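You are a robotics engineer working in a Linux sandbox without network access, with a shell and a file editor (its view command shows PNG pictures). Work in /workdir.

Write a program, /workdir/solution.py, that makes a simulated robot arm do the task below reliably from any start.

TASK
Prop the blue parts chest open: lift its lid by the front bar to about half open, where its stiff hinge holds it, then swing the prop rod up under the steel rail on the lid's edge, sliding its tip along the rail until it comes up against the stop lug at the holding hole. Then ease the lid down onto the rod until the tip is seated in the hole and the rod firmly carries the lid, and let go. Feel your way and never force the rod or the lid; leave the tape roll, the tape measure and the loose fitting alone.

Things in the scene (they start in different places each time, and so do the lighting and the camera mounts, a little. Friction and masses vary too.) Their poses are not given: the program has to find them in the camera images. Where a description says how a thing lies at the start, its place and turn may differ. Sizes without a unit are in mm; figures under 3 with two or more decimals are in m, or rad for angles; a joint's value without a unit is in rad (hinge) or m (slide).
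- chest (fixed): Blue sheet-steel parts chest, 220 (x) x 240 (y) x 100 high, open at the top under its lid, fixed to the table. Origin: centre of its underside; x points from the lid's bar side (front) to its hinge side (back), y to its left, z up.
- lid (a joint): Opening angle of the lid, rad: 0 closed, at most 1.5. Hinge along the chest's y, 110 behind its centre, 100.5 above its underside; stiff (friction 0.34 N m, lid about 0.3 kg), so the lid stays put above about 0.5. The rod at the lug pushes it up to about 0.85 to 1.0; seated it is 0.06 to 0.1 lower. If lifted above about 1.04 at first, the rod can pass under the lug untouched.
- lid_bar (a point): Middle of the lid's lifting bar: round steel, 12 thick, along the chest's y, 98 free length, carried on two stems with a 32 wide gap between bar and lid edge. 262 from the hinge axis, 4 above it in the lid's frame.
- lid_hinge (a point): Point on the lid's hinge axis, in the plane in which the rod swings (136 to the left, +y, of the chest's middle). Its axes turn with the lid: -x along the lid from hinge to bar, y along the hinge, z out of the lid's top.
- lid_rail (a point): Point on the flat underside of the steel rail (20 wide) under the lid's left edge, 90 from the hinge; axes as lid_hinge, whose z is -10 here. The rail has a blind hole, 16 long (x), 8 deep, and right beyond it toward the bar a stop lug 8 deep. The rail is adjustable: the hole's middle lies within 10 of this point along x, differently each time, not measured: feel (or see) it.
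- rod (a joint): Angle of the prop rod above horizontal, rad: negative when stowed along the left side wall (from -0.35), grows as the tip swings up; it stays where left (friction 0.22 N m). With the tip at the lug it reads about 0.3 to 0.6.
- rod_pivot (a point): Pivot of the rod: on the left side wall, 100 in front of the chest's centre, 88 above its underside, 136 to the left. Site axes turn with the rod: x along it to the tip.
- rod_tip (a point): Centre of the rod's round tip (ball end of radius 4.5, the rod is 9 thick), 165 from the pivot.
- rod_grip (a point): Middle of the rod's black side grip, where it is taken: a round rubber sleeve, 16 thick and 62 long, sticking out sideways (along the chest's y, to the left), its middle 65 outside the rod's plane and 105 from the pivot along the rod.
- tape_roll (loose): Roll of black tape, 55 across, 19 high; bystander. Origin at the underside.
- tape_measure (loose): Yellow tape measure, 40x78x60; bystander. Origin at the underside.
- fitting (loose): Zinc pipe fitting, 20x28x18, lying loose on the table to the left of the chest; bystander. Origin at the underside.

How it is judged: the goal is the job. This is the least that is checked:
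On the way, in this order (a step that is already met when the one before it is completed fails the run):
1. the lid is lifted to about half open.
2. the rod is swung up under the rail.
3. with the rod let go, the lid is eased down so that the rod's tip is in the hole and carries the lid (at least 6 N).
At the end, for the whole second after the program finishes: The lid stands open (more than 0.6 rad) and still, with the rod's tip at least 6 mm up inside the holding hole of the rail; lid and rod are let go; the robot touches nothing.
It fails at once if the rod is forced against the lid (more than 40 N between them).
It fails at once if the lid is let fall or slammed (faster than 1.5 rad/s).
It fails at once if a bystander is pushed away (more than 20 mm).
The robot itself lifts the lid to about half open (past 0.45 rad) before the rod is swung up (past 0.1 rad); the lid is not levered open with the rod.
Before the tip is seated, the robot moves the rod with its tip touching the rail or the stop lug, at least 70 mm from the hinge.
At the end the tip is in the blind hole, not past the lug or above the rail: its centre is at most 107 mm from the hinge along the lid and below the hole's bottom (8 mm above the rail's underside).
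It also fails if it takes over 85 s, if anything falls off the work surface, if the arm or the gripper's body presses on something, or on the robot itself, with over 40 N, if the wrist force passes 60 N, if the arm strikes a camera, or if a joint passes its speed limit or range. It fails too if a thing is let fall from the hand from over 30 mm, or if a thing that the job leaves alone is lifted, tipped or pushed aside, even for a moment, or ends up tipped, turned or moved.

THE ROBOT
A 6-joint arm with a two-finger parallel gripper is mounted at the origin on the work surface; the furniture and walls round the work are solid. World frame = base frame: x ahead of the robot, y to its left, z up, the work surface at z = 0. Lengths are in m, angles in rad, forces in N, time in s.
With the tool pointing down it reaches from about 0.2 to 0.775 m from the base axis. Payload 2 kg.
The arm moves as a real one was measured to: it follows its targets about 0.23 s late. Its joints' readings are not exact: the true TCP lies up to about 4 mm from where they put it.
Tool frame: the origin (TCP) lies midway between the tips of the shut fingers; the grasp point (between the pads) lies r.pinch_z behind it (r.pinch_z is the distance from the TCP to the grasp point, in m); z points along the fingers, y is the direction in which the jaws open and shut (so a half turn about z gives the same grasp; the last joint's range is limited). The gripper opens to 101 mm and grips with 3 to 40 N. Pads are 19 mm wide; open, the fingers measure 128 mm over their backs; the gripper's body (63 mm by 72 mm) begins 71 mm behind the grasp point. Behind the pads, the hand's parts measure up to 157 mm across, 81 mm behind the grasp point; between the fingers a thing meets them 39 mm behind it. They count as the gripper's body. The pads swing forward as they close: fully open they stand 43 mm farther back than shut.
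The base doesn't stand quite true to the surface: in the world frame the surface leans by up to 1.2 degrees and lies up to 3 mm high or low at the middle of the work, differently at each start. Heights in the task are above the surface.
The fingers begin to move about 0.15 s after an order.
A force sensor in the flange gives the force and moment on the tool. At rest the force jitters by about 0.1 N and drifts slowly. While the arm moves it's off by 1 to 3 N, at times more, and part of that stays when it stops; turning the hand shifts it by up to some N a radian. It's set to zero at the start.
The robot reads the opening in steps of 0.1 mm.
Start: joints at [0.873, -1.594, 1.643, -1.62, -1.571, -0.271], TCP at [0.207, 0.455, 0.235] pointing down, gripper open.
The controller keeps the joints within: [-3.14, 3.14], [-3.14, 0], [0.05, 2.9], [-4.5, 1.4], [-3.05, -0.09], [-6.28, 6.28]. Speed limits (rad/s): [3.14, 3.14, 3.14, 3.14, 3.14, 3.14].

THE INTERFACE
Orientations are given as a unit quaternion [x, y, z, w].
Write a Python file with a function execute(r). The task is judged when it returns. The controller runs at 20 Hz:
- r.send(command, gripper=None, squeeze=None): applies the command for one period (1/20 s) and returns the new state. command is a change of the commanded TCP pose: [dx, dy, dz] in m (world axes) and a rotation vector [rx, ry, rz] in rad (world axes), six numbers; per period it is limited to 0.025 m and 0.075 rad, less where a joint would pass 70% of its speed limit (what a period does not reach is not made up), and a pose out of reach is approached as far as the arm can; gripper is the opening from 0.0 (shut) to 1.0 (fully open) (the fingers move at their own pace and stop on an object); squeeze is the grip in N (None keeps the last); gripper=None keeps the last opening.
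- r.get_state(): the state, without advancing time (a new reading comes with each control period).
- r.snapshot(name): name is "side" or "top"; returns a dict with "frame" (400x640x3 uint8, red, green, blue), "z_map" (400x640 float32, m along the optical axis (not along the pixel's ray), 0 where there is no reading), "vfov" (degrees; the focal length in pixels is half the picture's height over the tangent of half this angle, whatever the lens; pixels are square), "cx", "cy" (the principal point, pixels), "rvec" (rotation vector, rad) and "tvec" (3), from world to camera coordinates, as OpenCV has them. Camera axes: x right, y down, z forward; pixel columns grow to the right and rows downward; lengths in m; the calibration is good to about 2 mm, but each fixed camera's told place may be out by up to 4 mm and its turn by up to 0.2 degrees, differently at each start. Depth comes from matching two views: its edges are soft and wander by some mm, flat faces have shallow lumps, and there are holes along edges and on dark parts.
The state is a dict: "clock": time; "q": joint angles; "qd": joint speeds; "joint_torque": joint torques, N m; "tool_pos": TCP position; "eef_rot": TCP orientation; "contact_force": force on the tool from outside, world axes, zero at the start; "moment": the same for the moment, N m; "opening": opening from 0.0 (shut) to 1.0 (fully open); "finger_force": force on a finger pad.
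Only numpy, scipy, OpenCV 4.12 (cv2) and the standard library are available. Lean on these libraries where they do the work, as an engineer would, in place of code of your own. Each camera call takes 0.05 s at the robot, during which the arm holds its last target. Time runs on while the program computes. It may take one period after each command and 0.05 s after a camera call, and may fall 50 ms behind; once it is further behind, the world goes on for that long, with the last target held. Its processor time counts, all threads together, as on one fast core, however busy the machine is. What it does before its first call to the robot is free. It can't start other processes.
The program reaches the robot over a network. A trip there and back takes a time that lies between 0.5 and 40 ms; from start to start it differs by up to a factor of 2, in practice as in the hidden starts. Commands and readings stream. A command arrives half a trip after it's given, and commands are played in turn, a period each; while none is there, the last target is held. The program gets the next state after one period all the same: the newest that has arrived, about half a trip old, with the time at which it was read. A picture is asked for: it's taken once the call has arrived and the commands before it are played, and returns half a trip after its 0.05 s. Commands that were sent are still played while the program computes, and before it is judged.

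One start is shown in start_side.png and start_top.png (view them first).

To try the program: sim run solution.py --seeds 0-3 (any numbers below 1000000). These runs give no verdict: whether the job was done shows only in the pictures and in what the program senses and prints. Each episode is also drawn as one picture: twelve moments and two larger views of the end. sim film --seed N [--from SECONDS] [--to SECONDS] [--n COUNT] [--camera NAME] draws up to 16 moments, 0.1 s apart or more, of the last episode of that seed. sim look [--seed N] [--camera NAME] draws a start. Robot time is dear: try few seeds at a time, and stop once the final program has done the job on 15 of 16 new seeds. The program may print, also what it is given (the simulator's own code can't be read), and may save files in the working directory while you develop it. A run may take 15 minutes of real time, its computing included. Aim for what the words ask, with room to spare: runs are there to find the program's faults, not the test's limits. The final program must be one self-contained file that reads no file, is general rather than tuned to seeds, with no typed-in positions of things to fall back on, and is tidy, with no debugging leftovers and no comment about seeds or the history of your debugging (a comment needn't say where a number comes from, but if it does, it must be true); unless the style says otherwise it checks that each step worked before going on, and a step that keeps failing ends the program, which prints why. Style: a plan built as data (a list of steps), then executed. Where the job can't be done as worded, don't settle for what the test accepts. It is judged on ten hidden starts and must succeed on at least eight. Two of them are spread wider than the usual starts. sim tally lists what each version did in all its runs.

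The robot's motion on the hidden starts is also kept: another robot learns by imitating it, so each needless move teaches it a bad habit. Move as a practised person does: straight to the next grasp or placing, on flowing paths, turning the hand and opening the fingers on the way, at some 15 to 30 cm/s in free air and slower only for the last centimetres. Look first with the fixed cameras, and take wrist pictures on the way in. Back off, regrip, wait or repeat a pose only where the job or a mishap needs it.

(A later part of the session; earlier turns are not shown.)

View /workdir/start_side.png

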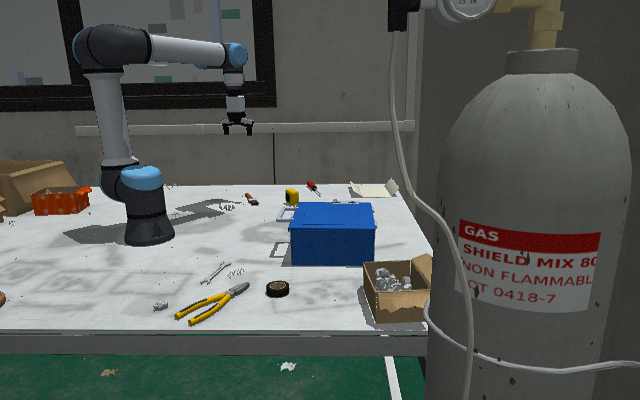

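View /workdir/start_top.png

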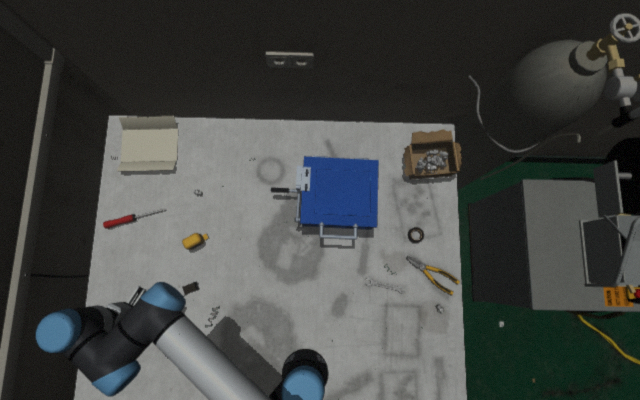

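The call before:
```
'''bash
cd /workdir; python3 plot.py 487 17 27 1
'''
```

```text
top [ 0.6 -0.0  0.0  6.0] side [ 0.6 -0.0  0.0  6.0] lean [-0.1  0.7] grip 65 [0.1 0.1 0.1] bar 76 [-0.2 -0.0  0.1]
17.01 [-86.5  48.2 380.7] [-3.5 59.4 -9.1] [ 0.3 -0.8  0.5] [45.0  0.0 45.0]
17.06 [-82.5  35.5 376.7] [-7.1 59.3 -1.4] [ 0.5 -1.1  1.0] [45.0  0.0 45.0]
17.11 [-77.5  24.1 370.6] [-11.1  57.7   6.8] [-1.0  1.0  2.8] [45.0  0.0 45.0]
17.16 [-71.5  14.7 362.6] [-15.3  54.2  15.2] [-1.8  1.5  1.7] [45.0  0.0 45.0]
17.21 [-65.3   8.3 353.9] [-18.9  48.2  22.5] [-0.3 -0.6 -0.5] [45.0  0.0 45.0]
17.26 [-59.4   4.3 345.4] [-21.3  40.6  27.8] [-0.9 -0.8  0.5] [45.0  0.0 45.0]
17.31 [-54.1   2.0 337.8] [-22.3  32.5  30.7] [-2.3 -1.0 -0.3] [45.0  0.0 45.0]
17.36 [-49.5   0.8 331.1] [-22.1  24.9  31.4] [-1.1 -1.7 -0.6] [45.0  0.0 45.0]
17.41 [-45.8   0.3 325.7] [-20.9  18.4  30.2] [-0.7 -0.7 -1.6] [45.0  0.0 45.0]
17.46 [-42.9   0.1 321.4] [-18.9  13.2  27.7] [-0.5 -0.3 -1.6] [45.0  0.0 45.0]
17.51 [-40.8   0.0 318.4] [-16.4   9.2  24.2] [-0.3  0.1 -2.1] [45.0  0.0 45.0]
17.56 [-39.7   0.0 316.7] [-13.4   6.3  19.9] [-1.2  0.7 -2.7] [45.0  0.0 45.0]
17.61 [-39.1  -0.0 315.9] [-10.3   4.2  15.3] [-0.4  1.2 -1.3] [45.0  0.0 45.0]
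-- grasp
17.66 [-39.1  -0.0 315.9] [-7.4  2.8 10.9] [-1.2  0.8 -0.6] [45.0  0.0 -1.0]
17.71 [-39.1  -0.0 315.9] [-5.1  1.8  7.5] [-1.5 -0.4 -0.9] [45.0  0.0 -1.0]
17.76 [-39.1  -0.0 315.9] [-3.5  1.2  5.1] [-0.9 -0.1 -1.0] [45.0  0.0 -1.0]
17.81 [-39.1  -0.0 315.9] [-2.3  0.8  3.4] [-0.4 -0.0 -0.5] [45.0  0.0 -1.0]
17.86 [-39.1  -0.0 315.9] [-1.5  0.5  2.2] [-0.4  0.7 -0.9] [45.0  0.0  0.0]
17.91 [-39.1  -0.0 315.9] [-1.0  0.3  1.5] [-0.5  0.4 -0.8] [45.0  0.0  0.0]
17.96 [-39.1  -0.0 315.9] [-0.7  0.2  1.0] [-0.6  0.4 -0.2] [45.0  0.0  0.0]
18.01 [-39.1  -0.0 315.9] [-0.4  0.1  0.6] [-0.4  0.1 -0.3] [41.0  0.0  0.0]
18.06 [-39.1  -0.0 315.9] [-0.3  0.1  0.4] [-0.1  0.1 -0.5] [34.7  0.0  0.0]
18.11 [-39.1  -0.0 315.9] [-0.3  0.1  0.1] [-2.8  0.3 -1.0] [28.4  0.9  0.0]
18.16 [-39.2  -0.0 315.9] [-0.3  0.1 -0.0] [-2.8  0.1 -0.8] [22.0  0.9  0.0]
18.21 [-39.2  -0.0 315.9] [-0.2  0.1 -0.1] [-3.1  0.1 -1.0] [15.6  0.9  0.0]
18.26 [-39.2  -0.0 315.9] [-0.1  0.0  0.0] [-3.6 -0.2  1.4] [11.3 11.1  0.0]
18.31 [-39.2  -0.0 315.9] [-0.1  0.0  0.1] [-3.8 -0.2  1.5] [11.3 11.1  0.0]
18.36 [-39.2  -0.0 315.9] [-0.1  0.1  0.1] [-3.9  0.1  1.4] [11.3 11.2  0.0]
18.41 [-39.2  -0.0 315.9] [-0.1  0.1  0.1] [-3.8  0.0  1.4] [11.3 11.2  0.0]
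18.46 [-39.2  -0.0 315.9] [-0.1  0.0  0.1] [-4.1  0.0  1.3] [11.3 11.2  0.0]
18.51 [-39.2  -0.0 315.9] [-0.1  0.0  0.1] [-4.1  0.2  1.5] [11.3 11.2  0.0]
18.56 [-39.2  -0.0 315.9] [-0.1  0.0  0.1] [-4.2 -0.1  1.4] [11.3 11.2  0.0]
18.61 [-39.2  -0.0 315.9] [-0.1  0.0  0.1] [-4.1 -0.4  1.5] [11.3 11.2  0.0]
18.66 [-39.2  -0.0 315.9] [-0.1  0.0  0.1] [-3.8  0.0  1.0] [11.3 11.2  0.0]
18.71 [-39.2  -0.0 315.9] [-0.1  0.0  0.1] [-4.0  0.2  1.6] [11.3 11.2  0.0]
18.76 [-39.2  -0.0 315.9] [-0.1  0.0  0.1] [-4.1  0.1  1.4] [11.3 11.2  0.0]
18.81 [-39.2  -0.0 315.9] [-0.1  0.0  0.1] [-3.9 -0.0  1.6] [11.3 11.2  0.0]
18.86 [-39.2  -0.0 315.9] [-0.1  0.0  0.1] [-4.0  0.1  1.6] [11.3 11.2  0.0]
18.91 [-39.2  -0.0 315.9] [-0.1  0.0  0.1] [-3.9 -0.0  1.4] [11.3 11.2  0.0]
18.96 [-39.2  -0.0 315.9] [-0.1  0.0  0.1] [-4.1 -0.2  1.6] [11.3 11.2  0.0]
19.01 [-39.2  -0.0 315.9] [-0.1  0.0  0.1] [-4.1 -0.1  1.2] [11.3 11.2  0.0]
19.06 [-39.2  -0.0 315.9] [-0.1  0.0  0.1] [-4.2 -0.2  1.7] [11.3 11.2  0.0]
-- seat
19.11 [-39.5  -0.0 315.7] [0.2 0.0 0.3] [-3.9 -0.3  1.6] [11.3 11.2 -1.0]
19.16 [-39.8  -0.0 315.5] [0.6 0.0 0.5] [-3.8 -0.1  1.5] [11.3 11.2 -1.0]
19.21 [-40.2  -0.0 315.3] [0.9 0.0 0.7] [-2.3 -0.0  1.0] [11.3 11.1 -1.0]
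19.26 [-40.5  -0.0 315.1] [1.1 0.0 0.9] [-0.6  0.3  0.7] [11.3 10.9 -1.0]
19.31 [-40.8  -0.0 314.8] [1.3 0.0 1.0] [-0.5  0.2  0.7] [11.3 10.9 -1.0]
19.36 [-41.2  -0.0 314.6] [1.4 0.1 1.1] [-0.7 -0.0 -0.0] [11.3 10.9 -1.0]
19.41 [-41.5  -0.0 314.4] [1.4 0.1 1.1] [-0.5  0.3  0.6] [11.3 10.9 -1.0]
19.46 [-41.8  -0.0 314.1] [1.5 0.1 1.2] [-0.5  0.5  0.7] [11.3 10.9 -1.0]
19.51 [-42.1  -0.0 313.9] [1.5 0.1 1.2] [0.0 0.3 0.7] [11.3 10.9 -1.0]
19.56 [-42.5  -0.0 313.7] [1.5 0.1 1.2] [0.3 0.6 0.8] [11.3 10.9 -1.0]
19.61 [-42.8  -0.0 313.4] [1.5 0.1 1.2] [0.1 1.1 0.3] [11.3 10.9 -1.0]
19.66 [-43.1  -0.0 313.2] [1.5 0.1 1.2] [-0.3  1.1  0.8] [11.3 10.9 -1.0]
19.71 [-43.4  -0.0 313.0] [1.6 0.1 1.3] [-0.1  0.6  1.0] [11.3 10.9 -1.0]
19.76 [-43.8  -0.0 312.7] [1.6 0.1 1.3] [0.0 0.6 0.6] [11.3 10.9 -1.0]
19.81 [-44.1  -0.0 312.5] [1.6 0.1 1.3] [0.4 0.7 0.5] [11.3 10.9 -1.0]
19.86 [-44.4  -0.0 312.3] [1.6 0.1 1.3] [0.1 0.4 0.7] [11.3 10.9 -1.0]
19.91 [-44.7  -0.0 312.0] [1.6 0.1 1.3] [0.1 0.4 0.6] [11.3 10.9 -1.0]
19.96 [-45.1  -0.0 311.8] [1.6 0.1 1.3] [0.2 0.5 1.1] [11.3 10.9 -1.0]
20.01 [-45.4  -0.0 311.6] [1.6 0.1 1.3] [-0.0  0.7  0.4] [11.3 10.9 -1.0]
20.06 [-45.7  -0.0 311.3] [1.6 0.1 1.3] [0.5 0.6 0.5] [11.3 10.9 -1.0]
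20.11 [-46.0  -0.0 311.1] [1.6 0.1 1.3] [0.8 0.4 0.7] [11.3 10.9 -1.0]
20.16 [-46.3  -0.0 310.8] [1.6 0.1 1.3] [0.5 0.6 0.7] [11.3 10.9 -1.0]
20.21 [-46.7  -0.0 310.6] [1.6 0.1 1.3] [0.1 0.7 0.7] [11.3 10.9 -1.0]
20.26 [-47.0  -0.0 310.4] [1.6 0.1 1.3] [0.5 0.7 0.7] [11.3 10.9 -1.0]
20.31 [-47.3  -0.0 310.1] [1.6 0.1 1.3] [0.2 0.9 0.4] [11.3 10.9 -1.0]
20.36 [-47.6  -0.0 309.9] [1.6 0.1 1.3] [0.0 0.4 0.6] [11.3 10.9 -1.0]
20.41 [-47.9  -0.0 309.6] [1.6 0.1 1.4] [-0.0  0.7  0.9] [11.3 10.9 -1.0]
20.46 [-48.3  -0.0 309.4] [1.6 0.1 1.4] [0.3 0.4 0.7] [11.3 10.9 -1.0]
20.51 [-48.6  -0.0 309.2] [1.6 0.1 1.4] [0.0 0.4 1.1] [11.3 11.0 -1.0]
20.56 [-48.9  -0.0 308.9] [1.6 0.1 1.4] [0.5 0.4 0.9] [11.3 10.9 -1.0]
20.61 [-49.2  -0.0 308.7] [1.6 0.1 1.4] [0.7 0.6 0.9] [11.3 10.9 -1.0]
20.66 [-49.5  -0.0 308.4] [1.6 0.1 1.4] [0.4 0.4 0.7] [11.3 10.9 -1.0]
20.71 [-49.9  -0.0 308.2] [1.6 0.0 1.4] [0.5 0.7 0.6] [11.3 10.9 -1.0]
20.76 [-50.2  -0.0 307.9] [1.6 0.1 1.4] [1.2 0.5 0.2] [11.3 10.8 -1.0]
20.81 [-50.5  -0.0 307.7] [1.6 0.0 1.4] [-0.0  0.3  1.0] [11.3 10.9 -1.0]
20.86 [-50.8  -0.0 307.5] [1.6 0.0 1.4] [0.6 0.2 1.3] [11.3 10.9 -1.0]
20.91 [-51.1  -0.0 307.2] [1.6 0.0 1.4] [0.1 0.3 1.0] [11.3 11.0 -1.0]
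20.96 [-51.4  -0.0 307.0] [1.6 0.0 1.4] [0.4 0.3 1.2] [11.3 11.0 -1.0]
21.01 [-51.7  -0.0 306.7] [1.6 0.0 1.5] [0.0 0.5 0.9] [11.3 10.9 -1.0]
21.06 [-52.1  -0.0 306.5] [1.6 0.0 1.4] [0.3 0.1 1.1] [11.3 10.9 -1.0]
21.11 [-52.4  -0.0 306.2] [1.6 0.0 1.4] [0.6 0.3 1.4] [11.3 10.9 -1.0]
21.16 [-52.7  -0.0 306.0] [1.6 0.0 1.4] [0.2 0.2 1.5] [11.3 11.0 -1.0]
21.21 [-53.0  -0.0 305.7] [1.6 0.0 1.5] [0.1 0.2 1.5] [11.3 11.0 -1.0]
21.26 [-53.3  -0.0 305.5] [1.6 0.0 1.5] [0.5 0.3 1.5] [11.3 11.0 -1.0]
21.31 [-53.6  -0.0 305.2] [1.6 0.0 1.4] [-0.3  0.4  0.8] [11.3 10.9 -1.0]
21.36 [-53.9  -0.0 305.0] [1.6 0.0 1.4] [0.1 0.6 1.6] [11.3 10.9 -1.0]
21.41 [-54.3  -0.0 304.7] [1.6 0.0 1.5] [-0.9  1.0  2.2] [11.3 11.0 -1.0]
21.46 [-54.6  -0.0 304.5] [1.6 0.0 1.5] [-0.2  0.8  1.1] [11.3 11.0 -1.0]
21.51 [-54.9  -0.0 304.2] [1.6 0.0 1.5] [-0.3  0.7  1.0] [11.3 11.0 -1.0]
21.56 [-55.2  -0.0 304.0] [1.6 0.0 1.5] [-0.1  0.6  0.9] [11.3 11.0 -1.0]
21.61 [-55.5  -0.0 303.7] [1.5 0.0 1.5] [0.1 0.7 0.7] [11.3 10.9 -1.0]
21.66 [-55.8  -0.0 303.5] [1.6 0.0 1.5] [0.0 0.7 0.7] [11.3 10.9 -1.0]
21.71 [-56.1  -0.0 303.2] [1.5 0.0 1.4] [0.2 0.4 0.5] [11.3 10.9 -1.0]
21.76 [-56.4  -0.0 303.0] [1.5 0.0 1.4] [0.3 0.9 1.0] [11.3 10.9 -1.0]
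21.81 [-56.7  -0.0 302.7] [1.5 0.0 1.5] [0.2 0.7 1.0] [11.3 11.0 -1.0]
21.86 [-57.0  -0.0 302.5] [1.5 0.0 1.5] [0.5 0.2 1.3] [11.3 11.0 -1.0]
21.91 [-57.3  -0.0 302.2] [1.5 0.0 1.5] [0.3 0.4 1.6] [11.3 11.0 -1.0]
21.96 [-57.7  -0.0 301.9] [1.5 0.0 1.4] [0.4 1.0 1.0] [11.3 10.9 -1.0]
22.01 [-58.0  -0.0 301.7] [1.5 0.0 1.5] [0.2 0.7 1.1] [11.3 10.9 -1.0]
22.06 [-58.3  -0.0 301.4] [1.5 0.0 1.5] [-0.2  0.4  1.7] [11.3 11.0 -1.0]
22.11 [-58.6  -0.0 301.2] [1.5 0.0 1.5] [0.2 0.3 1.2] [11.3 11.0 -1.0]
22.16 [-58.9  -0.0 300.9] [1.5 0.0 1.5] [-0.2  0.5  0.9] [11.3 11.0 -1.0]
22.21 [-59.2  -0.0 300.7] [1.5 0.0 1.5] [0.5 0.3 0.6] [11.3 10.9 -1.0]
22.26 [-59.5  -0.0 300.4] [1.5 0.0 1.5] [0.1 0.3 1.0] [11.3 10.9 -1.0]
22.31 [-59.8  -0.0 300.1] [1.5 0.0 1.5] [-0.1  0.5  1.3] [11.3 11.0 -1.0]
22.36 [-60.1  -0.0 299.9] [1.5 0.0 1.5] [-0.3  0.8  1.3] [11.3 11.0 -1.0]
22.41 [-60.4  -0.0 299.6] [1.5 0.0 1.5] [0.2 0.5 1.1] [11.3 11.0 -1.0]
22.46 [-60.7  -0.0 299.4] [1.5 0.0 1.5] [0.1 0.8 0.9] [11.3 10.9 -1.0]
22.51 [-61.0  -0.0 299.1] [1.5 0.0 1.5] [0.4 0.7 1.3] [11.3 10.9 -1.0]
22.56 [-61.3  -0.0 298.8] [1.5 0.0 1.5] [0.9 0.1 1.3] [11.3 10.9 -1.0]
22.61 [-61.6  -0.0 298.6] [1.6 0.0 1.6] [0.7 0.2 1.3] [11.3 10.9 -1.0]
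22.66 [-61.9  -0.0 298.3] [1.6 0.0 1.6] [1.4 0.3 1.4] [11.3 10.9 -1.0]
22.71 [-62.2  -0.0 298.1] [1.6 0.0 1.6] [2.2 0.6 1.8] [11.3 10.9 -1.0]
22.76 [-62.5  -0.0 297.8] [1.6 0.0 1.7] [2.2 0.5 1.7] [11.3 10.9 -1.0]
22.81 [-62.8  -0.0 297.5] [1.7 0.0 1.8] [2.9 0.5 1.6] [11.3 10.8 -1.0]
22.86 [-63.1  -0.0 297.3] [1.7 0.0 1.8] [3.9 1.1 1.7] [11.3 10.8 -1.0]
22.91 [-63.4  -0.0 297.0] [1.7 0.0 1.9] [3.5 1.0 2.5] [11.3 10.8 -1.0]
22.96 [-63.7  -0.0 296.7] [1.8 0.0 1.9] [3.8 0.9 2.2] [11.3 10.8 -1.0]
23.01 [-64.0  -0.0 296.5] [1.8 0.0 2.0] [5.0 0.9 2.3] [11.3 10.8 -1.0]
-- seated
23.06 [-64.0  -0.0 296.5] [1.5 0.0 1.8] [5.7 0.2 2.7] [11.3 10.8 -1.0]
23.11 [-64.0  -0.0 296.5] [1.3 0.0 1.6] [6.4 0.6 2.6] [11.3 10.8 -1.0]
23.16 [-64.0  -0.0 296.5] [1.1 0.0 1.4] [6.6 0.7 2.7] [11.3 10.8 -1.0]
23.21 [-64.0  -0.0 296.5] [0.9 0.0 1.3] [7.0 0.9 2.7] [11.3 10.8 -1.0]
23.26 [-64.0  -0.0 296.5] [0.8 0.0 1.2] [7.4 0.7 2.7] [11.3 10.7 -1.0]
23.31 [-64.0  -0.0 296.5] [0.8 0.0 1.1] [7.4 1.1 2.6] [11.3 10.7 -1.0]
23.36 [-64.0  -0.0 296.5] [0.7 0.0 1.1] [7.4 0.9 3.1] [11.3 10.8 -1.0]
23.41 [-64.0  -0.0 296.5] [0.7 0.0 1.1] [7.5 0.9 2.9] [11.3 10.7 -1.0]
23.46 [-64.0  -0.0 296.5] [0.7 0.0 1.1] [7.8 0.9 3.0] [11.3 10.7 -1.0]
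23.51 [-64.0  -0.0 296.5] [0.6 0.0 1.1] [7.8 1.0 2.9] [11.3 10.7 -1.0]
-- release
23.56 [-64.0  -0.0 296.5] [0.6 0.0 1.1] [7.9 0.9 2.9] [11.3 10.7 45.0]
23.61 [-64.0  -0.0 296.5] [0.6 0.0 1.0] [7.8 1.0 2.7] [11.3 10.7 45.0]
23.66 [-64.0  -0.0 296.5] [0.6 0.0 1.0] [7.8 0.9 2.7] [11.3 10.7 45.0]
23.71 [-64.0  -0.0 296.5] [0.4 0.0 0.7] [ 1.5 -0.1  0.2] [15.2  1.3 45.0]
23.76 [-64.0  -0.0 296.5] [ 0.1 -0.0  0.1] [-0.2  0.2 -0.4] [21.6  0.0 45.0]
23.81 [-64.0  -0.0 296.5] [ 0.0 -0.0 -0.0] [-0.3  0.1 -0.3] [27.9  0.0 45.0]
23.86 [-64.0  -0.0 296.5] [ 0.0 -0.0 -0.0] [-0.3 -0.1 -0.4] [34.3  0.0 45.0]
23.91 [-64.0  -0.0 296.5] [ 0.0 -0.0 -0.0] [ 0.1 -0.1 -0.2] [40.6  0.0 45.0]
23.96 [-64.0  -0.0 296.5] [ 0.0 -0.0 -0.0] [ 0.1  0.4 -0.4] [44.8  0.0 45.0]
24.01 [-64.0  -0.0 296.5] [ 0.0 -0.0 -0.0] [-0.5 -0.2 -0.1] [45.0  0.0 45.0]
24.06 [-64.0  -0.0 296.5] [-0.0  0.0 -0.0] [-0.1 -0.1 -0.5] [45.0  0.0 45.0]
24.11 [-64.0  -0.0 296.5] [-0.0  0.0 -0.0] [-0.1  0.2 -0.2] [45.0  0.0 45.0]
-- leave
24.16 [-64.4  -0.0 297.1] [ 0.4  0.0 -0.6] [-0.1 -0.1 -0.2] [45.0  0.0 -1.0]
24.21 [-65.6  -0.0 298.8] [ 1.6 -0.0 -2.3] [-0.1  0.0 -0.6] [45.0  0.0 -1.0]
24.26 [-67.7  -0.0 301.8] [ 3.5 -0.0 -5.2] [ 0.4  0.1 -0.8] [45.0  0.0 -1.0]
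24.31 [-70.5  -0.0 305.9] [ 5.9 -0.0 -8.8] [ 0.2 -0.4 -0.8] [45.0  0.0 -1.0]
24.36 [-74.1  -0.0 311.2] [  8.8  -0.0 -13.0] [-0.3 -0.1 -0.8] [45.0  0.0 -1.0]
24.41 [-78.5  -0.0 317.7] [ 11.9  -0.0 -17.7] [-0.2 -0.1 -0.9] [45.0  0.0 -1.0]
24.46 [-83.8  -0.0 325.4] [ 15.3  -0.0 -22.6] [-0.6 -0.8 -1.2] [45.0  0.0 -1.0]
24.51 [-89.0  -0.0 333.0] [ 18.0  -0.0 -26.5] [-0.1 -1.1 -0.8] [45.0  0.0 -1.0]
24.56 [-93.5  -0.0 339.5] [ 19.2  -0.0 -28.1] [-0.0  0.2  0.1] [45.0  0.0 -1.0]
24.61 [-97.1  -0.0 344.8] [ 19.2   0.0 -27.8] [ 1.1  0.3 -0.1] [45.0  0.0 -1.0]
24.66 [-99.9  -0.0 348.9] [ 18.0   0.0 -25.8] [-0.9  1.0 -0.3] [45.0  0.0 -1.0]
24.71 [-101.9   -0.0  351.9] [ 16.0   0.0 -22.7] [-1.2 -0.7 -0.9] [45.0  0.0 -1.0]
24.76 [-103.1   -0.0  353.7] [ 13.5   0.1 -18.8] [-1.3 -0.5 -1.3] [45.0  0.0 -1.0]
24.81 [-103.6   -0.0  354.2] [ 10.5   0.1 -14.4] [-1.7  0.1 -0.5] [45.0  0.0 -1.0]
24.86 [-103.6   -0.0  354.2] [  7.6   0.1 -10.3] [ 0.3  0.5 -0.6] [45.0  0.0 -1.0]
24.91 [-103.6   -0.0  354.2] [ 5.3  0.1 -7.0] [-1.1  0.5 -0.6] [45.0  0.0 -1.0]
24.96 [-103.6   -0.0  354.2] [ 3.7  0.1 -4.7] [-0.8  0.4 -0.7] [45.0  0.0 -1.0]
25.01 [-103.6   -0.0  354.2] [ 2.5  0.0 -3.1] [-0.5 -0.8 -0.5] [45.0  0.0 -1.0]
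25.06 [-103.6   -0.0  354.2] [ 1.6  0.0 -2.0] [ 0.1  0.0 -0.7] [45.0  0.0 -1.0]
```

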